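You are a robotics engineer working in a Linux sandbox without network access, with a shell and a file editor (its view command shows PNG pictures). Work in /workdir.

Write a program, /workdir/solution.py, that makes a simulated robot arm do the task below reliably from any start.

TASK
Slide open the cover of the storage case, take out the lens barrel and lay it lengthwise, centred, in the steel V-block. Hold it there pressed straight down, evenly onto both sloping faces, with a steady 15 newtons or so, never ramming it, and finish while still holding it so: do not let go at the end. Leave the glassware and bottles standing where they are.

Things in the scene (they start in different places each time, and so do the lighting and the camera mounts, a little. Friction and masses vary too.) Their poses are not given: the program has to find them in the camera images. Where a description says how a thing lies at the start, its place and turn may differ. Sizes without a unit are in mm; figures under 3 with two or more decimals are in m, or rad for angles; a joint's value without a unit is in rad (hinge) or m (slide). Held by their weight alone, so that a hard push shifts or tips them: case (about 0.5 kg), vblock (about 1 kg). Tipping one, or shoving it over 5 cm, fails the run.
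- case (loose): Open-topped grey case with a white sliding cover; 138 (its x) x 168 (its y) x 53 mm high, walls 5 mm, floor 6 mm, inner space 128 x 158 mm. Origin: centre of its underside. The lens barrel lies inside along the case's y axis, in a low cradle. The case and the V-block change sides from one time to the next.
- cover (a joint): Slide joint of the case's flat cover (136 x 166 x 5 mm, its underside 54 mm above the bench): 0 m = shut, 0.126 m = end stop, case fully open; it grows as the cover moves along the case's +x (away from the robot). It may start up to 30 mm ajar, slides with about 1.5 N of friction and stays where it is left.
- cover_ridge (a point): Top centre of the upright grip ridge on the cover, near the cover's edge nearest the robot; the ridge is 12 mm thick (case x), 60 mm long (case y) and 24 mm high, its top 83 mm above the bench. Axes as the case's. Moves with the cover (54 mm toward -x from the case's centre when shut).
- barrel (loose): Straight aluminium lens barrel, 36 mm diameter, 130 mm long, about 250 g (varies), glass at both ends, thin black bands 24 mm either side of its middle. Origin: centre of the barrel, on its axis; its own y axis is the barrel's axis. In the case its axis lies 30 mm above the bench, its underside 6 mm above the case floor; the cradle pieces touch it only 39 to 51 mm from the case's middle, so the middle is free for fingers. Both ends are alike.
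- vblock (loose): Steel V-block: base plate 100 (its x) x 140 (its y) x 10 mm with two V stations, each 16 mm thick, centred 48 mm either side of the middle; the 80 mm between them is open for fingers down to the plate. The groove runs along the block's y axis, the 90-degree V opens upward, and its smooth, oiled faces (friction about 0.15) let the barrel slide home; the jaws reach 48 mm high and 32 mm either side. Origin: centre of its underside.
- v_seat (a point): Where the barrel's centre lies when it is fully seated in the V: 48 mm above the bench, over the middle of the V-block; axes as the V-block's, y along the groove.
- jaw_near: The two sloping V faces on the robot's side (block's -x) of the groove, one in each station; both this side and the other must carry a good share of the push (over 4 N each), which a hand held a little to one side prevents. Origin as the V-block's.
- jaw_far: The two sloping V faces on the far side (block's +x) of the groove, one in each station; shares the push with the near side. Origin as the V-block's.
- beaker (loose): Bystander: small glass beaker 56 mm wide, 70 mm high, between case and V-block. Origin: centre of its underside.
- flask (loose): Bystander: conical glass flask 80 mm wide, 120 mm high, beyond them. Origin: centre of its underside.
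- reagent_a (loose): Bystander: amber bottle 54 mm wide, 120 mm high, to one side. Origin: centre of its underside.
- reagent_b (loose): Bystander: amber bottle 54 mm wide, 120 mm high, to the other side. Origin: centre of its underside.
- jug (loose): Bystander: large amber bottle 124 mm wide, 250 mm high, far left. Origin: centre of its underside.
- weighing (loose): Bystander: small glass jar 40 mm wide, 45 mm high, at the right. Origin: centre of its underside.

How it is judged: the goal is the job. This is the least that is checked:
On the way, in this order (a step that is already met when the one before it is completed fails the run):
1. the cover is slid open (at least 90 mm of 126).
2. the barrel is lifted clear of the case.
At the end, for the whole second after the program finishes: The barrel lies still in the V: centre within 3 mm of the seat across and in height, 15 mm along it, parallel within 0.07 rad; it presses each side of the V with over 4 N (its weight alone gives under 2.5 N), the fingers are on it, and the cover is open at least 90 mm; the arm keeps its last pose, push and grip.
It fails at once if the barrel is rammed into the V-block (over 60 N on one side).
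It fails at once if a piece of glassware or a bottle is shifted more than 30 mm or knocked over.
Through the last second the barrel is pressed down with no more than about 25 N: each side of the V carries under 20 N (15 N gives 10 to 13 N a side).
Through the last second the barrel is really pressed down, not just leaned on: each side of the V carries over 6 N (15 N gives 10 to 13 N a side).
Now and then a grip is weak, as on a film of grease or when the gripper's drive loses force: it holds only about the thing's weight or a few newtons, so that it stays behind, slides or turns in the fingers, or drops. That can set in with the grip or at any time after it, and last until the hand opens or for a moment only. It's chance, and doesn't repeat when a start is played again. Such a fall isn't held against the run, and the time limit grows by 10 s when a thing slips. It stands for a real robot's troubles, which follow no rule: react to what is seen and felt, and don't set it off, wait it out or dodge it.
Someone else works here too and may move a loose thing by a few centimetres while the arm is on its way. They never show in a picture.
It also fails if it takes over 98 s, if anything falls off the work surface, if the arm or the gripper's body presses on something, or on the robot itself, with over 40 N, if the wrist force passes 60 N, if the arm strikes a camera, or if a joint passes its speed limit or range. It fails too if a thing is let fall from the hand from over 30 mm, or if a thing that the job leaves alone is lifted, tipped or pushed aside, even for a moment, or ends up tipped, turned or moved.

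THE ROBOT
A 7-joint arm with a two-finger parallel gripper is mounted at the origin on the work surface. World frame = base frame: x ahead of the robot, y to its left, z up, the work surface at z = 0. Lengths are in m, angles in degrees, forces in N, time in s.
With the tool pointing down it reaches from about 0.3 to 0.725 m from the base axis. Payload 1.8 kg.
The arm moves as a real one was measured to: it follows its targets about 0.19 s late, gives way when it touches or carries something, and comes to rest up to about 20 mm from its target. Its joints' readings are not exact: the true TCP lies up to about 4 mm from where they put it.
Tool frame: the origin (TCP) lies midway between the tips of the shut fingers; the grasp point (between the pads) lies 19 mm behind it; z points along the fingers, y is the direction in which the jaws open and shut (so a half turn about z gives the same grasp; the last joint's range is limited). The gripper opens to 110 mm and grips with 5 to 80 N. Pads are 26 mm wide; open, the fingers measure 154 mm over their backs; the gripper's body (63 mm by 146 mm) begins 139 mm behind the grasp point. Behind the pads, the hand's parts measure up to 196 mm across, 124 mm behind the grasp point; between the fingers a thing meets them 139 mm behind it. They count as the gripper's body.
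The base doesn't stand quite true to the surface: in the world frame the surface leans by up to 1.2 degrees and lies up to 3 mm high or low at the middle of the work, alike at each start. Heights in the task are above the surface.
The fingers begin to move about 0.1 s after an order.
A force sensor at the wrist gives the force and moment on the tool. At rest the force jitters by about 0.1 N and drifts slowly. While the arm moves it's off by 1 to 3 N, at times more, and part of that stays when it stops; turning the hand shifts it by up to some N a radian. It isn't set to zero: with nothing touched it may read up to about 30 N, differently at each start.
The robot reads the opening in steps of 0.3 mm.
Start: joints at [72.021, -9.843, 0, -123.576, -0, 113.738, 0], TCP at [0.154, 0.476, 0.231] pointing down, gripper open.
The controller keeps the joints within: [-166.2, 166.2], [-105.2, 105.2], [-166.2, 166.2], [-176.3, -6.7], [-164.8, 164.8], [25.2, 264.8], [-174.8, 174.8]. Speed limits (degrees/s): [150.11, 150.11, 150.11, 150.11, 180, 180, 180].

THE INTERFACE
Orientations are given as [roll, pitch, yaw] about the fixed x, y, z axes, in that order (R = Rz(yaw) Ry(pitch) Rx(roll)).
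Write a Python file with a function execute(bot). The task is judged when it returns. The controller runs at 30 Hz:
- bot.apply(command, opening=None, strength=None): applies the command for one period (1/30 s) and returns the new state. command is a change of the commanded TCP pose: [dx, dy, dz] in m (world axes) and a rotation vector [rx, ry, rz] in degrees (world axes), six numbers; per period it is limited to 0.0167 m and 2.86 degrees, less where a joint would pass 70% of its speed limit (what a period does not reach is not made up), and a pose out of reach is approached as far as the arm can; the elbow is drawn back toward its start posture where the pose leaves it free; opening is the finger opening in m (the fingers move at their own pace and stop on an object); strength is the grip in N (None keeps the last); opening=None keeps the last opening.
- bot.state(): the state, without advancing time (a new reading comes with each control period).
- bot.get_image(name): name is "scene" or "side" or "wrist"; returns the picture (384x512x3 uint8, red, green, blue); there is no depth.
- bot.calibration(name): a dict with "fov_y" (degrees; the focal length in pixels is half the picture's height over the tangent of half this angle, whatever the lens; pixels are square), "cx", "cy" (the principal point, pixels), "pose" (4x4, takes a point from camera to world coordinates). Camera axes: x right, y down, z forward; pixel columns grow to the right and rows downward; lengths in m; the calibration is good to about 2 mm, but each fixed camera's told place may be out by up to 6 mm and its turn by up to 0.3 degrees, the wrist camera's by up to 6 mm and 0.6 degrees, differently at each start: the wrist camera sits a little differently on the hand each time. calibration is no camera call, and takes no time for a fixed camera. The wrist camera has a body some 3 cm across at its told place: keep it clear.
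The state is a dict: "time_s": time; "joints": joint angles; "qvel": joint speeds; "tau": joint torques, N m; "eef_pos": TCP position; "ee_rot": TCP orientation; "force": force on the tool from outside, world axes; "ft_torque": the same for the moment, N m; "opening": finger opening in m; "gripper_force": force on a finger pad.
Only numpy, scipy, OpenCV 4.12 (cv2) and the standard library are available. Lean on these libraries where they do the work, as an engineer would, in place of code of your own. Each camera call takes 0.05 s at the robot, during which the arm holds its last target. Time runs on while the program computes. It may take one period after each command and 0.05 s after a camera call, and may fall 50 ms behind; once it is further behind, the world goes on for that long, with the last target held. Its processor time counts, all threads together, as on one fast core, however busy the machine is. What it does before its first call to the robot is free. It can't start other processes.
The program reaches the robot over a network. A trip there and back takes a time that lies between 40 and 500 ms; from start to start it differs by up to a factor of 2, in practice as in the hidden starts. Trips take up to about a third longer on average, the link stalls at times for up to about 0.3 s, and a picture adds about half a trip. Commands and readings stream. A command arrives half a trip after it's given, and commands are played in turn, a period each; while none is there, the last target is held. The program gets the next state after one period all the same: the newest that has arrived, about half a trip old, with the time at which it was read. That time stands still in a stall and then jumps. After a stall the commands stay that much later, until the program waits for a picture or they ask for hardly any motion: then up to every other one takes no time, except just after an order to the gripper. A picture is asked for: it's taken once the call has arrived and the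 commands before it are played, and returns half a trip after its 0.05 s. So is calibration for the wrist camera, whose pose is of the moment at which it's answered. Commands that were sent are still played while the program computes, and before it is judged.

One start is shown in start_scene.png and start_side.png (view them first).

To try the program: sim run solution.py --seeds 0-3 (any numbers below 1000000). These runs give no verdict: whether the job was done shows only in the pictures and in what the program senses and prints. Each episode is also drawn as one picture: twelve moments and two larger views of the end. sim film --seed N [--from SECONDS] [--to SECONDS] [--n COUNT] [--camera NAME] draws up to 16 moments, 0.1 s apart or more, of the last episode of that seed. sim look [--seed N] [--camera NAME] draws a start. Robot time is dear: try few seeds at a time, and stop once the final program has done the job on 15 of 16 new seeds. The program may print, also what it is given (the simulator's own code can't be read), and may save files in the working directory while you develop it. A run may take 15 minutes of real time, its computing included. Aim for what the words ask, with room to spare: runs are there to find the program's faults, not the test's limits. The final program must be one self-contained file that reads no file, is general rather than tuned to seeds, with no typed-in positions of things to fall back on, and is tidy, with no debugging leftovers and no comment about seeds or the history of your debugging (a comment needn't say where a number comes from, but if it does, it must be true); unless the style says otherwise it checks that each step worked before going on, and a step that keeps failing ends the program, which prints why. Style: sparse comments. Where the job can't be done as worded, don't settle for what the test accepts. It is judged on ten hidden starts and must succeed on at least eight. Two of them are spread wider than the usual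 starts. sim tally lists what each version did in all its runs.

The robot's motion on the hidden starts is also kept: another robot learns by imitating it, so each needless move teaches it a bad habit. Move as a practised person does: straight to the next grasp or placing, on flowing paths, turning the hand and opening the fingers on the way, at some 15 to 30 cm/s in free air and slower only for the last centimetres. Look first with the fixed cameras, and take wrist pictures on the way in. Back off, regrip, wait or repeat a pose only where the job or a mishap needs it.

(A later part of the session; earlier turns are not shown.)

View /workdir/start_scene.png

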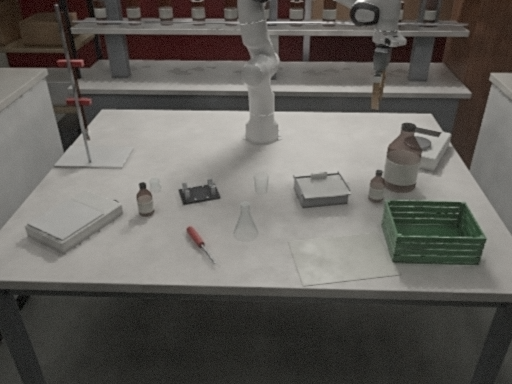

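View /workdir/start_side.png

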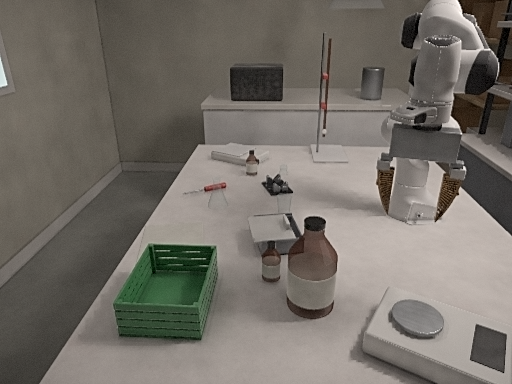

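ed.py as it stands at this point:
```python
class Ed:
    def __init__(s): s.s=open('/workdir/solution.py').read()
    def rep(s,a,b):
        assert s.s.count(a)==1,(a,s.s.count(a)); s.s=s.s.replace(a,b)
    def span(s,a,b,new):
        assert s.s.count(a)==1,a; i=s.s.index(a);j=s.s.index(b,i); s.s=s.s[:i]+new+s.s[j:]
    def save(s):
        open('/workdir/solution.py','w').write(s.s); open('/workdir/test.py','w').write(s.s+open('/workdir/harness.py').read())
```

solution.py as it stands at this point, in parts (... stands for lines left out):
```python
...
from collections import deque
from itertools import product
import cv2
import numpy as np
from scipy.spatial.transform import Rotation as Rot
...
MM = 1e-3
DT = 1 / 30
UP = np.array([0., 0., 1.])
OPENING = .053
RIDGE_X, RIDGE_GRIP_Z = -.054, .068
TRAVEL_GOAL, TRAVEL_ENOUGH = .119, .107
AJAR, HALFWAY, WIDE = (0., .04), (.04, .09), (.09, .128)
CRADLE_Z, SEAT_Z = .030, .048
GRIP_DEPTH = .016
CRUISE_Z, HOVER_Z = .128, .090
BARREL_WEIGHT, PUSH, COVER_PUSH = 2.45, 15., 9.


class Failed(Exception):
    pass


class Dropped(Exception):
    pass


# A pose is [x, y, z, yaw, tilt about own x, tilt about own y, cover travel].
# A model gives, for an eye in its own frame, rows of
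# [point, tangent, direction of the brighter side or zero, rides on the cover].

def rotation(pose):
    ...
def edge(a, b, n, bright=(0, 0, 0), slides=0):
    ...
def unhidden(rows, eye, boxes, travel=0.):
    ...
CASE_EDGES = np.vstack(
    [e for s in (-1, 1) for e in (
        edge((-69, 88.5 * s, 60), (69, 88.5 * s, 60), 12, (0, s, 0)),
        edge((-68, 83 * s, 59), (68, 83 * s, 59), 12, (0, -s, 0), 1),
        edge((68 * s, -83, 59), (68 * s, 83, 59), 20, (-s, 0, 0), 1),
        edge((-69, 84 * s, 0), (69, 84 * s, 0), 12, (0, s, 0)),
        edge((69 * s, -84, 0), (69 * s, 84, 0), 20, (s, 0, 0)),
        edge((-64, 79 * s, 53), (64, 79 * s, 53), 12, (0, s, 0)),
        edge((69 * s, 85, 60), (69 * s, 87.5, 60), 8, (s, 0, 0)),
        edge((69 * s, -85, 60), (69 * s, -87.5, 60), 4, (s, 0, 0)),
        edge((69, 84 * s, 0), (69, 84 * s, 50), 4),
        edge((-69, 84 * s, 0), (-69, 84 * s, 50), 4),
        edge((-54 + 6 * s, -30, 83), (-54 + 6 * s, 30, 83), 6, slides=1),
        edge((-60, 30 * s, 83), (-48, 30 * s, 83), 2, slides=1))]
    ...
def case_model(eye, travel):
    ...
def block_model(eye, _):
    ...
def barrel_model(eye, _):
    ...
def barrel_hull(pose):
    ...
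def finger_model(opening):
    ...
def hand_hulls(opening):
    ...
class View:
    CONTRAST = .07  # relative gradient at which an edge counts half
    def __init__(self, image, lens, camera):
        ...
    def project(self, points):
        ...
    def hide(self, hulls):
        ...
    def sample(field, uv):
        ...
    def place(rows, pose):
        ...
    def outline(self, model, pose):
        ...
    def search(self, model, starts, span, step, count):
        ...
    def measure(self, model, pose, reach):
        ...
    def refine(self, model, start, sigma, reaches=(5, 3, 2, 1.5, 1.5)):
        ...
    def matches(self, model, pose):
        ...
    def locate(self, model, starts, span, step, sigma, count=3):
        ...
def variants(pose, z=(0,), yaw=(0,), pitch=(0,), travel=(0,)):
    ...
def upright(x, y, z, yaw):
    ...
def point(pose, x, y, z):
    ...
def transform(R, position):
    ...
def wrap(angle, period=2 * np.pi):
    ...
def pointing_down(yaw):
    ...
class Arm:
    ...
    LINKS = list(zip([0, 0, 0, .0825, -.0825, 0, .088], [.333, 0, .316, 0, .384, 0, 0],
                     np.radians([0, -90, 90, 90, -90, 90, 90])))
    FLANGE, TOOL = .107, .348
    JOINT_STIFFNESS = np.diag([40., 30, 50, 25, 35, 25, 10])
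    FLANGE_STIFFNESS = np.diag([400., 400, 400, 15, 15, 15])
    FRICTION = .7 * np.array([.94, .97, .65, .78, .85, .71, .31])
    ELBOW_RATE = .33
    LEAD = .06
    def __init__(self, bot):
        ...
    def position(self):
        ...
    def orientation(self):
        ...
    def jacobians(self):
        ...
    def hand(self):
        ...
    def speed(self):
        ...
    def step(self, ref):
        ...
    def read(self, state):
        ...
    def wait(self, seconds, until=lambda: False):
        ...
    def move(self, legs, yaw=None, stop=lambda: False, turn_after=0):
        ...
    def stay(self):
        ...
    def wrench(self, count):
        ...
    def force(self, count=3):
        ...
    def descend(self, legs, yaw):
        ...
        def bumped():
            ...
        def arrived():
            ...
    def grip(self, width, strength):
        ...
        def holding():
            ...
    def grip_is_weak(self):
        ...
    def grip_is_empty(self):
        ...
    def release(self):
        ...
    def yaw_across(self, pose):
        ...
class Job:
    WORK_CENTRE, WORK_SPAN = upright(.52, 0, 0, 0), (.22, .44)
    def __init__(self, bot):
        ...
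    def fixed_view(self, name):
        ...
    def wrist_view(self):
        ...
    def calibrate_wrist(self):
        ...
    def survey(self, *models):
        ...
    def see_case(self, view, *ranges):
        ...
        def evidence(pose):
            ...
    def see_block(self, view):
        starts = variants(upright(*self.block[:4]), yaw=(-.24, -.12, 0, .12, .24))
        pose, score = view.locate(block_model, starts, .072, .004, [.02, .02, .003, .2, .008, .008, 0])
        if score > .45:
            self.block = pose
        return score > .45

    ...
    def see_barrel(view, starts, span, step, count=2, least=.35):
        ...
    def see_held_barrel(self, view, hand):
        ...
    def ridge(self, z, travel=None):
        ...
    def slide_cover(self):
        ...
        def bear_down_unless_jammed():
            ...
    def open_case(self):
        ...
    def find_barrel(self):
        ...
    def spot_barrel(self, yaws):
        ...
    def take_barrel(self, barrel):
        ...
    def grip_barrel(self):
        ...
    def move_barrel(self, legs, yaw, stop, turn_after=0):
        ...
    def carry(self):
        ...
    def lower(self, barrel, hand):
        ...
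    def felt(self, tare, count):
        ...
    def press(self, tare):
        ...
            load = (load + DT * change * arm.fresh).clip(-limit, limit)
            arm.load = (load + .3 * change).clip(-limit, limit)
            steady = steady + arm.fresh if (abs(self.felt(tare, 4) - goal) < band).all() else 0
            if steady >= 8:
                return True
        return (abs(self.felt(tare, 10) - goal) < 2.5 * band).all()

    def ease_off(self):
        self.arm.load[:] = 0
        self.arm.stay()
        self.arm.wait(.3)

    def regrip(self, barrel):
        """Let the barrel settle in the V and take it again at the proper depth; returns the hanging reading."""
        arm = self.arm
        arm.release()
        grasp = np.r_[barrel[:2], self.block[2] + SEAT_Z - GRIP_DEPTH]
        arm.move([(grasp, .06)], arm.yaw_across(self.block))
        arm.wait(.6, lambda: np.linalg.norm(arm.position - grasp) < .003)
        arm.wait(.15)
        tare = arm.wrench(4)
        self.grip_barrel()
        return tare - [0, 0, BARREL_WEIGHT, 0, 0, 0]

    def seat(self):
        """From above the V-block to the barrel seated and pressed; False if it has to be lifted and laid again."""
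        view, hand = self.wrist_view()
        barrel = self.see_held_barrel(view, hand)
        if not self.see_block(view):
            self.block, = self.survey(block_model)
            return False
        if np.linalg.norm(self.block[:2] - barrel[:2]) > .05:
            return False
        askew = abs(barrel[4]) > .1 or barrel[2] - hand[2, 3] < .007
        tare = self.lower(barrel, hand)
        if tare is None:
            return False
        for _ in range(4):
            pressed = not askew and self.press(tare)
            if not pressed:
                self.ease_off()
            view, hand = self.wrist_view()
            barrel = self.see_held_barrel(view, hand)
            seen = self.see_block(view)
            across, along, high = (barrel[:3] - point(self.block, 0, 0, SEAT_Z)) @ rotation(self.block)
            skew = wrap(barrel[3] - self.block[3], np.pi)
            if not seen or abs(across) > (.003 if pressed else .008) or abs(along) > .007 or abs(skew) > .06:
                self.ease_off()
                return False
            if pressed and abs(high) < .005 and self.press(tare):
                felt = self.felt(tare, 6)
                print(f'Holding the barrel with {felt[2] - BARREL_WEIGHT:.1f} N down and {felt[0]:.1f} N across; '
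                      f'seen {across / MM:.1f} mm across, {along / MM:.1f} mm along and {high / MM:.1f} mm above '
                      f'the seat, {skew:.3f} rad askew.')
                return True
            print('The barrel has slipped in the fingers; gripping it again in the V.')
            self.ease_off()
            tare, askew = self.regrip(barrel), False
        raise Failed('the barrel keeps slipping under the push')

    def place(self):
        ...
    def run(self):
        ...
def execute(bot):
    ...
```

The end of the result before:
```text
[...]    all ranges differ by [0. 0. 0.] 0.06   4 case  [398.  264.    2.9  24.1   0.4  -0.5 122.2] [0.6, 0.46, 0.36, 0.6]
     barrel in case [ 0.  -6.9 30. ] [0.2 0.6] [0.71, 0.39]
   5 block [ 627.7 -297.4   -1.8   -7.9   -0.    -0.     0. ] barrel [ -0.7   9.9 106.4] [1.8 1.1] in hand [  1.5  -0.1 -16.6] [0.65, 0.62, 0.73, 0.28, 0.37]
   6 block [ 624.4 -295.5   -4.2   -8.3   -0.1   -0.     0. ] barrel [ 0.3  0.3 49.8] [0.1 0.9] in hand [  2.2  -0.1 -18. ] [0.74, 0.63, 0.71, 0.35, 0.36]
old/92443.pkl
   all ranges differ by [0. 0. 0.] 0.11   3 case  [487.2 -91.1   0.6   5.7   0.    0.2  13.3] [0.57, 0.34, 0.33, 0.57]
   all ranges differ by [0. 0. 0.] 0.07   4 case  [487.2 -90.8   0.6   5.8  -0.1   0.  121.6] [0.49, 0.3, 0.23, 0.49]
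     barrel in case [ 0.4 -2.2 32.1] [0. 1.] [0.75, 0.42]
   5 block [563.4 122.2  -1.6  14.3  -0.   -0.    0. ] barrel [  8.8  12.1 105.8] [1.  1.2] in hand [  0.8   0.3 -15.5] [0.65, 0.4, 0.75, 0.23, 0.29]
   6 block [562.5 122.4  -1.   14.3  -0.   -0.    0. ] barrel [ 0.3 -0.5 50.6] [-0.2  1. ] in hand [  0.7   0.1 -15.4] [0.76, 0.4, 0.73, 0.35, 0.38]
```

```bash
cd /workdir; python3 - <<'E'
from ed import Ed
e=Ed()
e.rep("""        pose, score = view.locate(block_model, starts, .072, .004, [.02, .02, .003, .2, .008, .008, 0])
""","""        sigma = [.02, .02, .003, .2, .008, .008, 0]
        pose, score = max(view.locate(block_model, starts, .072, .004, sigma),
                          view.refine(block_model, self.block, sigma), key=lambda fit: fit[1])
""")
e.span("    def ease_off","    def regrip","""    def ease_off(self):
        if self.arm.load.any():
            self.arm.load[:] = 0
            self.arm.stay()
            self.arm.wait(.3)

""")
e.rep("abs(along) > .007","abs(along) > .008");e.rep("abs(high) < .005","abs(high) < .006")
e.rep("class Dropped(Exception):\n    pass","class Dropped(Exception):\n    \"\"\"The barrel is not in the hand when it should be.\"\"\"")
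e.rep("class Failed(Exception):\n    pass","class Failed(Exception):\n    \"\"\"A step keeps failing; the message says which.\"\"\"")
e.rep("The barrel has slipped in the fingers; gripping it again in the V.","The grip has slipped or sits askew; taking it again in the V.")
e.rep("'the barrel keeps slipping under the push'","'the push on the barrel will not hold steady'")
e.save()
E
cat solution.py; awk 'length>120' solution.py; python3 ev.py 1506 | grep block
```

```text
"""Open the storage case, move the lens barrel to the V-block and hold it pressed there."""
from collections import deque
from itertools import product

import cv2
import numpy as np
from scipy.spatial.transform import Rotation as Rot

cv2.setNumThreads(1)
MM = 1e-3
DT = 1 / 30
UP = np.array([0., 0., 1.])

OPENING = .053
RIDGE_X, RIDGE_GRIP_Z = -.054, .068
TRAVEL_GOAL, TRAVEL_ENOUGH = .119, .107
AJAR, HALFWAY, WIDE = (0., .04), (.04, .09), (.09, .128)
CRADLE_Z, SEAT_Z = .030, .048
GRIP_DEPTH = .016
CRUISE_Z, HOVER_Z = .128, .090
BARREL_WEIGHT, PUSH, COVER_PUSH = 2.45, 15., 9.


class Failed(Exception):
    """A step keeps failing; the message says which."""


class Dropped(Exception):
    """The barrel is not in the hand when it should be."""


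# A pose is [x, y, z, yaw, tilt about own x, tilt about own y, cover travel].
# A model gives, for an eye in its own frame, rows of
# [point, tangent, direction of the brighter side or zero, rides on the cover].


def rotation(pose):
    return Rot.from_euler('ZXY', pose[3:6]).as_matrix()


def edge(a, b, n, bright=(0, 0, 0), slides=0):
    a, b = np.array(a) * MM, np.array(b) * MM
    points = a + np.outer((np.arange(n) + .5) / n, b - a)
    rest = np.r_[(b - a) / np.linalg.norm(b - a), bright, slides]
    return np.hstack([points, np.tile(rest, (n, 1))])


def unhidden(rows, eye, boxes, travel=0.):
    points = rows[:, :3] + np.outer(rows[:, 9], [travel, 0, 0])
    ray = eye - points + 1e-9
    seen = np.ones(len(rows), bool)
    for low, high in np.array(boxes) * MM:
        a, b = (low + 2e-4 - points) / ray, (high - 2e-4 - points) / ray
        seen &= np.minimum(a, b).max(1).clip(0) > np.maximum(a, b).min(1)
    return rows[seen]


CASE_EDGES = np.vstack(
    [e for s in (-1, 1) for e in (
        edge((-69, 88.5 * s, 60), (69, 88.5 * s, 60), 12, (0, s, 0)),
        edge((-68, 83 * s, 59), (68, 83 * s, 59), 12, (0, -s, 0), 1),
        edge((68 * s, -83, 59), (68 * s, 83, 59), 20, (-s, 0, 0), 1),
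        edge((-69, 84 * s, 0), (69, 84 * s, 0), 12, (0, s, 0)),
        edge((69 * s, -84, 0), (69 * s, 84, 0), 20, (s, 0, 0)),
        edge((-64, 79 * s, 53), (64, 79 * s, 53), 12, (0, s, 0)),
        edge((69 * s, 85, 60), (69 * s, 87.5, 60), 8, (s, 0, 0)),
        edge((69 * s, -85, 60), (69 * s, -87.5, 60), 4, (s, 0, 0)),
        edge((69, 84 * s, 0), (69, 84 * s, 50), 4),
        edge((-69, 84 * s, 0), (-69, 84 * s, 50), 4),
        edge((-54 + 6 * s, -30, 83), (-54 + 6 * s, 30, 83), 6, slides=1),
        edge((-60, 30 * s, 83), (-48, 30 * s, 83), 2, slides=1))]
    + [edge((-69, -84, 53), (-69, 84, 53), 18, (-1, 0, 0)),
       edge((-64, -79, 53), (-64, 79, 53), 18, (-1, 0, 0))])


def case_model(eye, travel):
    c = travel / MM
    boxes = [((-69, -84, 0), (69, 84, 53)), ((c - 68, -83, 53), (c + 68, 83, 59)),
             ((c - 60, -30, 59), (c - 48, 30, 83))]
    return unhidden(CASE_EDGES, eye, boxes, travel)


def block_model(eye, _):
    rows = []
    for s in (-1, 1):
        z = 0 if s * eye[0] > .05 else 10
        rows.append(edge((50 * s, -70, z), (50 * s, 70, z), 36, (s, 0, 0)))
        z = 0 if s * eye[1] > .07 else 10
        rows.append(edge((-50, 70 * s, z), (50, 70 * s, z), 24, (0, s, 0)))
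    if np.linalg.norm(eye) < .6:
        a = np.arange(10) * np.pi / 5
        radial, tangent = np.c_[np.cos(a), np.sin(a), 0 * a], np.c_[-np.sin(a), np.cos(a), 0 * a]
        for screw in product((-.042, .042), (-.022, .022), [.012]):
            rows.append(np.c_[screw + .004 * radial, tangent, -radial, 0 * a])
    return unhidden(np.vstack(rows), eye, [((-32, y - 8, 10), (32, y + 8, 45)) for y in (-48, 48)])


def barrel_model(eye, _):
    facing = np.arctan2(eye[2], eye[0])
    graze = np.arccos(min(.018 / np.hypot(eye[0], eye[2]), 1))
    rows = []
    for a in (facing - graze, facing + graze):
        x, z = 18.2 * np.cos(a), 18.2 * np.sin(a)
        rows.append(edge((x, -65, z), (x, 65, z), 20))
    for y, bright in ((-65, 0), (-25.4, -1), (-22.6, 1), (22.6, -1), (25.4, 1), (65, 0)):
        a = facing + np.linspace(-.9, .9, 12 if bright else 6)
        ring = np.zeros((len(a), 10))
        ring[:, 0], ring[:, 1], ring[:, 2] = .018 * np.cos(a), y * MM, .018 * np.sin(a)
        ring[:, 3], ring[:, 5], ring[:, 7] = -np.sin(a), np.cos(a), bright
        rows.append(ring)
    return np.vstack(rows)


def barrel_hull(pose):
    a = np.arange(12) * np.pi / 6
    ring = np.c_[.02 * np.cos(a), 0 * a, .02 * np.sin(a)]
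    return np.vstack([ring + [0, y, 0] for y in (-.067, .067)]) @ rotation(pose).T + pose[:3]


def finger_model(opening):
    rows = []
    for s in (-1, 1):
        y = s * opening / MM / 2
        rows += [edge((-12, y, 0), (12, y, 0), 12, (0, -s, 0)),
                 edge((-13, y, -2), (-13, y, -60), 16, (0, -s, 0)),
                 edge((13, y + s * 2.5, -3), (13, y + s * 15, -40), 16, (0, s, 0))]
    rows = np.vstack(rows)
    return lambda eye, _: rows


def hand_hulls(opening):
    half = opening / MM / 2
    profile = ((-2, 3), (5, 3), (29, -55), (36, -110), (-2, -110))
    hulls = [[(x, s * (half + y), z) for x in (-15, 15) for y, z in profile] for s in (-1, 1)]
    hulls += [[(x, s * (half + y), z) for x in (-22, 22) for y in (8, 50) for z in (-108, -160)] for s in (-1, 1)]
    hulls.append([(x, y, -158) for x in (-60, 22) for y in (-150, 150)])
    return [np.array(h) * MM for h in hulls]


class View:
    CONTRAST = .07  # relative gradient at which an edge counts half

    def __init__(self, image, lens, camera):
        f = image.shape[0] / 2 / np.tan(np.radians(lens['fov_y']) / 2)
        self.eye = camera[:3, 3]
        self.matrix = np.array([[f, 0, lens['cx']], [0, f, lens['cy']], [0, 0, 1]]) @ np.linalg.inv(camera)[:3]
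        grey = image if image.ndim == 2 else cv2.cvtColor(image, cv2.COLOR_RGB2GRAY)
        grey = cv2.GaussianBlur(grey.astype(np.float32), (0, 0), .7)
        level = 8 * (cv2.blur(grey, (13, 13)) + 25)
        self.gradient = cv2.merge([cv2.Sobel(grey, -1, 1, 0) / level, cv2.Sobel(grey, -1, 0, 1) / level])
        self.clear = self.usable = np.ones(grey.shape, np.float32)

    def project(self, points):
        h = points @ self.matrix[:, :3].T + self.matrix[:, 3]
        return h[..., :2] / h[..., 2:]

    def hide(self, hulls):
        for hull in hulls:
            cv2.fillConvexPoly(self.clear, cv2.convexHull(self.project(hull).round().astype(np.int32)), 0)
        self.gradient *= self.clear[..., None]
        self.usable = cv2.erode(self.clear, np.ones((5, 5)))

    @staticmethod
    def sample(field, uv):
        return cv2.remap(field, uv.astype(np.float32, copy=False), None, cv2.INTER_LINEAR)

    @staticmethod
    def place(rows, pose):
        return (rows[:, :3] + np.outer(rows[:, 9], [pose[6], 0, 0])) @ rotation(pose).T + pose[:3]

    def outline(self, model, pose):
        """Visible model rows, their pixels, their normals (to the brighter side) and whether that is known."""
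        R = rotation(pose)
        rows = model((self.eye - pose[:3]) @ R, pose[6])
        points = self.place(rows, pose)
        uv = self.project(points)
        along = self.project(points + rows[:, 3:6] @ R.T * MM) - uv
        normal = along[:, ::-1] * [1, -1] / (np.linalg.norm(along, axis=1, keepdims=True) + 1e-9)
        side = ((self.project(points + rows[:, 6:9] @ R.T * MM) - uv) * normal).sum(1)
        return rows, uv, normal * np.where(side < 0, -1, 1)[:, None], rows[:, 6:9].any(1)

    def search(self, model, starts, span, step, count):
        """Slide each start pose over a horizontal grid and return the best-matching distinct poses."""
        gx, gy = cv2.split(self.gradient)
        size = cv2.magnitude(gx, gy) + 1e-6
        gain = 1 / (size + self.CONTRAST)
        field = cv2.merge([(gx * gx - gy * gy) / size * gain, 2 * gx * gy / size * gain, gx * gain, gy * gain])
        pixels = np.linalg.norm(self.project(starts[0][:3] + [0, step, 0]) - self.project(starts[0][:3]))
        field = cv2.GaussianBlur(field, (0, 0), .35 * pixels)
        axes = [np.arange(-s, s + step / 2, step) for s in np.broadcast_to(span, 2)]
        grid = np.stack(np.meshgrid(*axes), -1).reshape(-1, 2)
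        shift = (grid @ self.matrix[:, :2].T).astype(np.float32)
        scores = []
        for pose in starts:
            rows, _, normal, signed = (a[::2] for a in self.outline(model, pose))
            h = (self.place(rows, pose) @ self.matrix[:, :3].T + self.matrix[:, 3]).astype(np.float32)
            u, v, w = (shift[:, k, None] + h[:, k] for k in range(3))
            nx, ny = normal.T
            want = np.c_[nx * nx - ny * ny, 2 * nx * ny, .5 * nx * signed, .5 * ny * signed].astype(np.float32)
            found = cv2.remap(field, u / w, v / w, cv2.INTER_NEAREST)
            scores.append(found.reshape(len(grid), -1) @ want.ravel() / len(rows))
        scores = np.array(scores)
        best, which, poses = scores.max(0), scores.argmax(0), []
        for _ in range(count):
            k = best.argmax()
            poses.append(starts[which[k]] + np.r_[grid[k], np.zeros(5)])
            best[np.linalg.norm(grid - grid[k], axis=1) < 2.5 * step] = -1
        return poses

    def measure(self, model, pose, reach):
        """Offset in pixels from each visible model point to the nearest strong edge, and that edge's strength."""
        rows, uv, normal, signed = self.outline(model, pose)
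        keep = self.sample(self.usable, uv[None])[0] > .99
        rows, uv, normal, signed = rows[keep], uv[keep], normal[keep], signed[keep]
        if len(rows) < 12:
            return rows, uv, normal, np.zeros(len(rows)), np.zeros(len(rows))
        s = np.arange(-reach - .5, reach + .6, .5)
        g = self.sample(self.gradient, uv[:, None] + s[:, None] * normal[:, None])
        across = (g * normal[:, None]).sum(2)
        along = (g * (normal[:, ::-1] * [1, -1])[:, None]).sum(2)
        r = (np.abs(across) * np.where(signed[:, None] & (across < 0), .3, 1) - .7 * np.abs(along)).clip(0)
        left, mid, right = r[:, :-2], r[:, 1:-1], r[:, 2:]
        strength = mid / (mid + self.CONTRAST) * (mid >= left) * (mid > right)
        pick = np.arange(len(r)), (strength * np.exp(-.5 * (s[1:-1] / reach) ** 2)).argmax(1)
        fraction = .25 * (left - right)[pick] / np.minimum((left - 2 * mid + right)[pick], -1e-6)
        return rows, uv, normal, s[1:-1][pick[1]] + fraction.clip(-.25, .25), strength[pick]

    def refine(self, model, start, sigma, reaches=(5, 3, 2, 1.5, 1.5)):
        """Robust Gauss-Newton fit to the edges; sigma is the prior spread, 0 for a fixed coordinate."""
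        pose, sigma = start.copy(), np.array(sigma, float)
        free = np.flatnonzero(sigma)
        for reach in reaches:
            rows, uv, normal, offset, strength = self.measure(model, pose, reach)
            J = np.array([((self.project(self.place(rows, pose + 1e-5 * np.eye(7)[k])) - uv) * normal).sum(1)
                          for k in free]).T / 1e-5
            prior, delta = sigma[free] ** -2, np.zeros(len(free))
            for scale in (reach, reach / 2, reach / 3):
                w = strength / (1 + ((offset - J @ delta) / scale) ** 2)
                delta = np.linalg.solve(J.T * w @ J + np.diag(prior), J.T * w @ offset + prior * (start - pose)[free])
            pose[free] += delta
        matches = self.matches(model, pose)
        return pose, matches.sum() / max(len(matches), 40)

    def matches(self, model, pose):
        *_, offset, strength = self.measure(model, pose, 1.5)
        return strength * np.exp(-.5 * offset ** 2)

    def locate(self, model, starts, span, step, sigma, count=3):
        fits = [self.refine(model, p, sigma) for p in self.search(model, starts, span, step, count)]
        return max(fits, key=lambda fit: fit[1])


def variants(pose, z=(0,), yaw=(0,), pitch=(0,), travel=(0,)):
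    """The pose changed by every combination of the given offsets."""
    return [pose + np.array([0, 0, dz, a, b, 0, c]) for dz, a, b, c in product(z, yaw, pitch, travel)]


def upright(x, y, z, yaw):
    return np.array([x, y, z, yaw, 0, 0, 0], float)


def point(pose, x, y, z):
    return pose[:3] + Rot.from_euler('z', pose[3]).apply([x, y, z])


def transform(R, position):
    return np.vstack([np.c_[R, position], [0, 0, 0, 1]])


def wrap(angle, period=2 * np.pi):
    return (angle + period / 2) % period - period / 2


def pointing_down(yaw):
    return Rot.from_euler('xyz', [np.pi, 0, yaw])


class Arm:
    """Follows [x, y, z, yaw] references with the tool down, allowing for the arm's friction and give."""
    LINKS = list(zip([0, 0, 0, .0825, -.0825, 0, .088], [.333, 0, .316, 0, .384, 0, 0],
                     np.radians([0, -90, 90, 90, -90, 90, 90])))
    FLANGE, TOOL = .107, .348
    JOINT_STIFFNESS = np.diag([40., 30, 50, 25, 35, 25, 10])
    FLANGE_STIFFNESS = np.diag([400., 400, 400, 15, 15, 15])
    FRICTION = .7 * np.array([.94, .97, .65, .78, .85, .71, .31])
    ELBOW_RATE = .33
    LEAD = .06

    def __init__(self, bot):
        self.bot = bot
        self.state = bot.state()
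        self.fresh = True
        self.ref = np.r_[self.position, np.radians(self.state['ee_rot'][2])]
        self.sent = self.position, self.orientation
        self.recent = deque([self.ref] * 22, 22)
        self.readings = deque([self.state], 120)
        self.sliding = np.zeros(7)
        self.trim = np.zeros(6)
        self.trimmed = np.ones(6)  # pose axes under feedback; contact switches them off
        self.load = np.zeros(6)  # wrench to exert at the TCP
        self.eased_load = np.zeros(6)
        self.order = None, None

    @property
    def position(self):
        return np.array(self.state['eef_pos'])

    @property
    def orientation(self):
        return Rot.from_euler('xyz', self.state['ee_rot'], degrees=True)

    def jacobians(self):
        T, frames = np.eye(4), []
        for (a, d, twist), q in zip(self.LINKS, np.radians(self.state['joints'])):
            ct, st, c, s = np.cos(twist), np.sin(twist), np.cos(q), np.sin(q)
            T = T @ [[c, -s, 0, a], [s * ct, c * ct, -st, -d * st], [s * st, c * st, ct, d * ct], [0, 0, 0, 1]]
            frames.append(T[:3])
        axes, origins = np.array(frames)[:, :, 2], np.array(frames)[:, :, 3]
        return [np.vstack([np.cross(axes, origins[-1] + length * axes[-1] - origins).T, axes.T])
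                for length in (self.TOOL, self.FLANGE)]

    def hand(self):
        return transform(self.orientation.as_matrix(), self.position)

    def speed(self):
        return np.linalg.norm(self.jacobians()[0][:3] @ np.radians(self.state['qvel']))

    def step(self, ref):
        change, self.ref = ref - self.ref, np.array(ref)
        change = np.r_[change[:3], 0, 0, change[3]]
        self.recent.append(self.ref)
        J, flange = self.jacobians()
        inverse = np.linalg.pinv(J)
        elbow = np.eye(7)[2] - inverse @ J[:, 2]
        drift = -np.radians(self.state['joints'][2]) * self.ELBOW_RATE * DT * elbow / max(elbow[2], .1)
        self.sliding = np.clip(self.sliding + (inverse @ change + drift) / .004, -1, 1)
< truncated lines 337-511 >
... np.arange(low, high, .0015)]
                pose = max([pose] + options, key=evidence)
            fits.append(view.refine(case_model, pose, sigma, (3, 2, 1.5)))
        pose, score = max(fits, key=lambda fit: evidence(fit[0]))
        if score > .3:
            self.case = pose
        return score > .3

    def see_block(self, view):
        starts = variants(upright(*self.block[:4]), yaw=(-.24, -.12, 0, .12, .24))
        sigma = [.02, .02, .003, .2, .008, .008, 0]
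        pose, score = max(view.locate(block_model, starts, .072, .004, sigma),
                          view.refine(block_model, self.block, sigma), key=lambda fit: fit[1])
        if score > .45:
            self.block = pose
        return score > .45

    @staticmethod
    def see_barrel(view, starts, span, step, count=2, least=.35):
        pose, score = view.locate(barrel_model, starts, span, step, [.02, .02, .01, .2, .08, 0, 0], count)
        return pose if score > least else None

    def see_held_barrel(self, view, hand):
        if self.arm.grip_is_empty():
            raise Dropped
        guess = upright(*(hand[:3, 3] - GRIP_DEPTH * hand[:3, 2]), self.arm.ref[3] - np.pi / 2)
        starts = variants(guess, z=(-.012, 0, .012), pitch=(-.6, -.3, 0, .3, .6))
        barrel = self.see_barrel(view, starts, .027, .003)
        if barrel is None:  # the fingers still feel it, so a poor picture is no reason to let go
            barrel = guess
        view.hide([barrel_hull(barrel)])
        return barrel

    def ridge(self, z, travel=None):
        return point(self.case, RIDGE_X + (self.case[6] if travel is None else travel), 0, z)

    def slide_cover(self):
        """Grip the ridge and slide it, bearing down so that the case stays put."""
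        arm = self.arm
        legs = [(self.ridge(.105), .18), (self.ridge(RIDGE_GRIP_Z), .1)]
        if arm.ref[2] < legs[0][0][2]:
            legs.insert(0, (np.r_[arm.ref[:2], legs[0][0][2] + .01], .15))
        if not (arm.descend(legs, arm.yaw_across(self.case)) and arm.grip(.010, 40)):
            arm.release()
            return False
        rest = arm.force(8)
        arm.stay()
        goal = np.r_[self.ridge(0, TRAVEL_GOAL)[:2], arm.ref[2]]
        arm.load[2] = -COVER_PUSH
        arm.wait(.4, lambda: arm.force(1)[2] - rest[2] > 1.5)
        arm.load[:2] = 1.5 * rotation(self.case)[:2, 0]
        arm.trimmed[:] = 1, 1, 0, 1, 1, 1

        def bear_down_unless_jammed():
            felt = arm.force() - rest
            arm.load[2] = np.clip(arm.load[2] + 1.5 * DT * (felt[2] - COVER_PUSH), -1.5 * COVER_PUSH, -3)
            return np.linalg.norm(felt[:2]) > 12

        if not arm.move([(goal, .11)], stop=bear_down_unless_jammed):
            arm.stay()
        arm.load[2] = 0
        arm.wait(.2)
        arm.release()
        return True

    def open_case(self):
        """Returns the barrel's pose in the opened case, or None if it is not to be seen there."""
        arm = self.arm
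        arm.order = OPENING, None
        arm.move([(self.ridge(.138), .28)], arm.yaw_across(self.case))
        ranges = [AJAR]
        for _ in range(6):
            view, _ = self.wrist_view()
            # A cover that has just been slid is most likely open, so that is tried by itself first.
            seen = self.see_case(view, *ranges) and (ranges != [WIDE] or self.case[6] > TRAVEL_ENOUGH)
            ranges = [AJAR, HALFWAY, WIDE]
            if not (seen or self.see_case(view, *ranges)):
                self.case, = self.survey(case_model)
                arm.move([(self.ridge(.138), .2)], arm.yaw_across(self.case))
                continue
            if self.case[6] > TRAVEL_ENOUGH:
                starts = [upright(*point(self.case, 0, 0, CRADLE_Z), self.case[3])]
                return self.see_barrel(view, starts, .025, .0025)
            if self.slide_cover():
                ranges = [WIDE]
                arm.move([(np.r_[arm.ref[:2], self.case[2] + .104], .15), (point(self.case, .02, 0, .104), .18),
                          (point(self.case, 0, 0, .09), .15)])
            else:
                print('The ridge is not between the fingers; looking again.')
                arm.move([(np.r_[arm.ref[:2], self.case[2] + .138], .15)])
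        raise Failed('the cover would not open')

    def find_barrel(self):
        """Look for the barrel below the hand, then farther afield, until it is seen lying still from above."""
        arm = self.arm
        arm.release()
        arm.move([(np.r_[arm.ref[:2], CRUISE_Z], .2)])
        yaws, last = np.radians(np.arange(-90, 90, 6)), None
        for _ in range(8):
            view, _ = self.wrist_view()
            barrel = None
            if last is not None:
                barrel = self.see_barrel(view, variants(last, z=(-.01, 0, .01), yaw=(-.1, 0, .1)), .04, .003, 3, .46)
                if barrel is not None and np.linalg.norm(barrel[:2] - last[:2]) < .006:
                    return barrel
            starts = variants(upright(*arm.ref[:2], 0, 0), z=(.018, .033, .05, .074), yaw=yaws)
            for span in (.04, .16):
                if barrel is None:
                    barrel = self.see_barrel(view, starts, span, .004, 6, least=.46)
            if barrel is None:
                barrel = self.spot_barrel(yaws)
            if not .28 < np.linalg.norm(barrel[:2]) < .73:
                raise Failed('the barrel is out of reach')
            last, yaw = barrel, arm.yaw_across(barrel)
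            if np.linalg.norm(barrel[:2] - arm.ref[:2]) > .012 or abs(yaw - arm.ref[3]) > .1:
                arm.move([(np.r_[barrel[:2], CRUISE_Z + .01], .2)], yaw)
        raise Failed('the barrel cannot be found lying still')

    def spot_barrel(self, yaws):
        """The scene camera's best guess at a barrel on the open bench."""
        scene = self.fixed_view('scene')
        scene.hide([np.array([point(self.case, *p) for p in product((-.07, .19), (-.09, .09), (0, .06))]),
                    np.array([point(self.block, *p) for p in product((-.052, .052), (-.072, .072), (0, .01))])])
        return scene.locate(barrel_model, variants(self.WORK_CENTRE, z=[.018], yaw=yaws),
                            self.WORK_SPAN, .006, [.02, .02, 0, .2, 0, 0, 0], 10)[0]

    def take_barrel(self, barrel):
        arm = self.arm
        grasp = np.r_[barrel[:2], max(barrel[2] - GRIP_DEPTH, self.case[2] + .005)]
        legs = [(grasp + .052 * UP, .15), (grasp + .012 * UP, .12), (grasp, .06)]
        if not arm.descend(legs, arm.yaw_across(barrel)):
            raise Dropped
        self.grip_barrel()

    def grip_barrel(self):
        if not self.arm.grip(.034, 55):
            raise Dropped

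    def move_barrel(self, legs, yaw, stop, turn_after=0):
        arm = self.arm
        arm.trimmed[:] = 1
        arm.load[:] = 0, 0, BARREL_WEIGHT, 0, 0, 0
        done = arm.move(legs, yaw, lambda: arm.grip_is_empty() or stop(), turn_after)
        if arm.grip_is_empty():
            raise Dropped
        return done

    def carry(self):
        """Lift the barrel and bring it over the V-block; a grip that weakens at lift-off is taken again."""
        arm = self.arm
        here, hover = arm.ref[:3], point(self.block, 0, 0, HOVER_Z)
        way = np.linalg.norm(hover[:2] - here[:2])
        if way < .08:
            legs = [(np.r_[here[:2], hover[2]], .15), (hover, .15)]
        else:
            toward = np.r_[hover[:2] - here[:2], 0] / way
            legs = [(np.r_[here[:2], CRUISE_Z - .01], .2), (np.r_[here[:2], CRUISE_Z] + .015 * toward, .24),
                    (np.r_[hover[:2], CRUISE_Z] - .04 * toward, .27), (hover, .15)]
        for _ in range(4):
            if self.move_barrel(legs, arm.yaw_across(self.block), turn_after=1,
                                stop=lambda: arm.grip_is_weak() and arm.ref[2] < min(here[2] + .035, .07)):
                return
            print('The grip is weak; setting the barrel back and gripping it again.')
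            arm.move([(here, .1)])
            arm.release()
            self.grip_barrel()
        raise Failed('the grip stays too weak to lift the barrel')

    def lower(self, barrel, hand):
        """Lay the barrel in the V; returns the wrist reading from just before it touched, None if it hit early."""
        arm = self.arm
        turn = wrap(self.block[3] - barrel[3], np.pi)
        yaw = np.arctan2(hand[1, 0], hand[0, 0])
        yaw = arm.ref[3] + wrap(yaw + turn - arm.ref[3])
        held = (barrel[:3] - hand[:3, 3]) @ hand[:3, :3]
        touch = point(self.block, 0, 0, SEAT_Z + .048 * abs(np.sin(barrel[4]))) - pointing_down(yaw).apply(held)
        legs = [(touch + .035 * UP, .12), (touch + .014 * UP, .09), (touch, .03)]
        rest = arm.force(6)
        if not self.move_barrel(legs, yaw, lambda: arm.force(2)[2] - rest[2] > 7):
            arm.stay()
            if arm.position[2] > touch[2] + .01:
                return None
        free = [s for s in arm.readings if s['eef_pos'][2] > touch[2] + .007][-10:]
        return np.median([np.r_[s['force'], s['ft_torque']] for s in free], 0)

    def felt(self, tare, count):
        """Force and moment about the barrel's centre, in the block's axes."""
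        arm = self.arm
        wrench = arm.wrench(count) - tare
        moment = wrench[3:] - np.cross(arm.orientation.apply(UP) * (arm.TOOL - GRIP_DEPTH), wrench[:3])
        return (np.array([wrench[:3], moment]) @ rotation(self.block)).ravel()

    def press(self, tare):
        """Servo the push straight down with no side force or twist; False if it gives way or will not settle."""
        arm = self.arm
        goal = np.array([0, 0, PUSH + BARREL_WEIGHT, 0, 0, 0])
        gain = np.array([2, 1, 1.3, 1, 0, 1])
        band = np.array([1, 1.5, .8, .35, np.inf, .35])
        limit = np.array([10, 6, 25, 1.2, 1.2, 1.2])
        floor = self.block[2] + SEAT_Z - GRIP_DEPTH - .01
        ramp, load, steady = 0, arm.load.copy(), 0
        if arm.trimmed.any() or load[2] > -PUSH / 3:
            ramp = 24
            arm.trimmed[:] = 0
            arm.stay()
        rise = (-PUSH - load[2]) / max(ramp, 1)
        for tick in range(round(6 / DT)):
            arm.step(arm.ref)
            if arm.grip_is_empty():
                raise Dropped
            if arm.position[2] < floor or arm.grip_is_weak():
                return False
            error = (self.felt(tare, 2) - goal).clip(-5, 5)
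            if tick < 2 * ramp:  # the force is still on its way: only an excess counts
                error[2] = max(error[2], 0)
                load[2] += rise * (tick < ramp)
            change = ((gain * error).reshape(2, 3) @ rotation(self.block).T).ravel()
            load = (load + DT * change * arm.fresh).clip(-limit, limit)
            arm.load = (load + .3 * change).clip(-limit, limit)
            steady = steady + arm.fresh if (abs(self.felt(tare, 4) - goal) < band).all() else 0
            if steady >= 8:
                return True
        return (abs(self.felt(tare, 10) - goal) < 2.5 * band).all()

    def ease_off(self):
        if self.arm.load.any():
            self.arm.load[:] = 0
            self.arm.stay()
            self.arm.wait(.3)

    def regrip(self, barrel):
        """Let the barrel settle in the V and take it again at the proper depth; returns the hanging reading."""
        arm = self.arm
        arm.release()
        grasp = np.r_[barrel[:2], self.block[2] + SEAT_Z - GRIP_DEPTH]
        arm.move([(grasp, .06)], arm.yaw_across(self.block))
        arm.wait(.6, lambda: np.linalg.norm(arm.position - grasp) < .003)
        arm.wait(.15)
        tare = arm.wrench(4)
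        self.grip_barrel()
        return tare - [0, 0, BARREL_WEIGHT, 0, 0, 0]

    def seat(self):
        """From above the V-block to the barrel seated and pressed; False if it has to be lifted and laid again."""
        view, hand = self.wrist_view()
        barrel = self.see_held_barrel(view, hand)
        if not self.see_block(view):
            self.block, = self.survey(block_model)
            return False
        if np.linalg.norm(self.block[:2] - barrel[:2]) > .05:
            return False
        askew = abs(barrel[4]) > .1 or barrel[2] - hand[2, 3] < .007
        tare = self.lower(barrel, hand)
        if tare is None:
            return False
        for _ in range(4):
            pressed = not askew and self.press(tare)
            if not pressed:
                self.ease_off()
            view, hand = self.wrist_view()
            barrel = self.see_held_barrel(view, hand)
            seen = self.see_block(view)
            across, along, high = (barrel[:3] - point(self.block, 0, 0, SEAT_Z)) @ rotation(self.block)
            skew = wrap(barrel[3] - self.block[3], np.pi)
            if not seen or abs(across) > (.003 if pressed else .008) or abs(along) > .008 or abs(skew) > .06:
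                self.ease_off()
                return False
            if pressed and abs(high) < .006 and self.press(tare):
                felt = self.felt(tare, 6)
                print(f'Holding the barrel with {felt[2] - BARREL_WEIGHT:.1f} N down and {felt[0]:.1f} N across; '
                      f'seen {across / MM:.1f} mm across, {along / MM:.1f} mm along and {high / MM:.1f} mm above '
                      f'the seat, {skew:.3f} rad askew.')
                return True
            print('The grip has slipped or sits askew; taking it again in the V.')
            self.ease_off()
            tare, askew = self.regrip(barrel), False
        raise Failed('the push on the barrel will not hold steady')

    def place(self):
        for _ in range(4):
            self.carry()
            if self.seat():
                return
            print('The barrel is not lined up with the V-block; aiming again.')
        raise Failed('the barrel would not seat in the V-block')

    def run(self):
        self.calibrate_wrist()
        self.case, self.block = self.survey(case_model, block_model)
        barrel = self.open_case()
        print(f'The cover is open {self.case[6] / MM:.0f} mm.')
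        for _ in range(5):
            try:
                self.take_barrel(self.find_barrel() if barrel is None else barrel)
                return self.place()
            except Dropped:
                print('The barrel is not in the hand; looking for it.')
                barrel = None
        raise Failed('the barrel could not be held')


def execute(bot):
    try:
        Job(bot).run()
    except Failed as reason:
        print(f'Stopped: {reason}.')
   7 block [ 517.5 -255.2   -0.6   15.4   -0.    -0.     0. ] barrel [  0.7  15.6 107.3] [  0.8 -15.2] in hand [  3.6  -0.1 -18.5] [0.69, 0.44, 0.71, 0.34, 0.28, 0.27]
   8 block [ 517.8 -255.1    4.5   15.8    0.     0.1    0. ] barrel [-0.4  0.5 56.5] [  0.1 -14.9] in hand [  3.5  -0.2 -18. ] [0.68, 0.75, 0.55, 0.31, 0.36, 0.55]
   9 block [ 516.8 -254.5   -1.5   15.6   -0.1   -0.1    0. ] barrel [ 0.1  0.8 46.6] [-0.   0.6] in hand [ 1.3 -0.2 -8.9] [0.73, 0.6, 0.68, 0.28, 0.32, 0.68]
```

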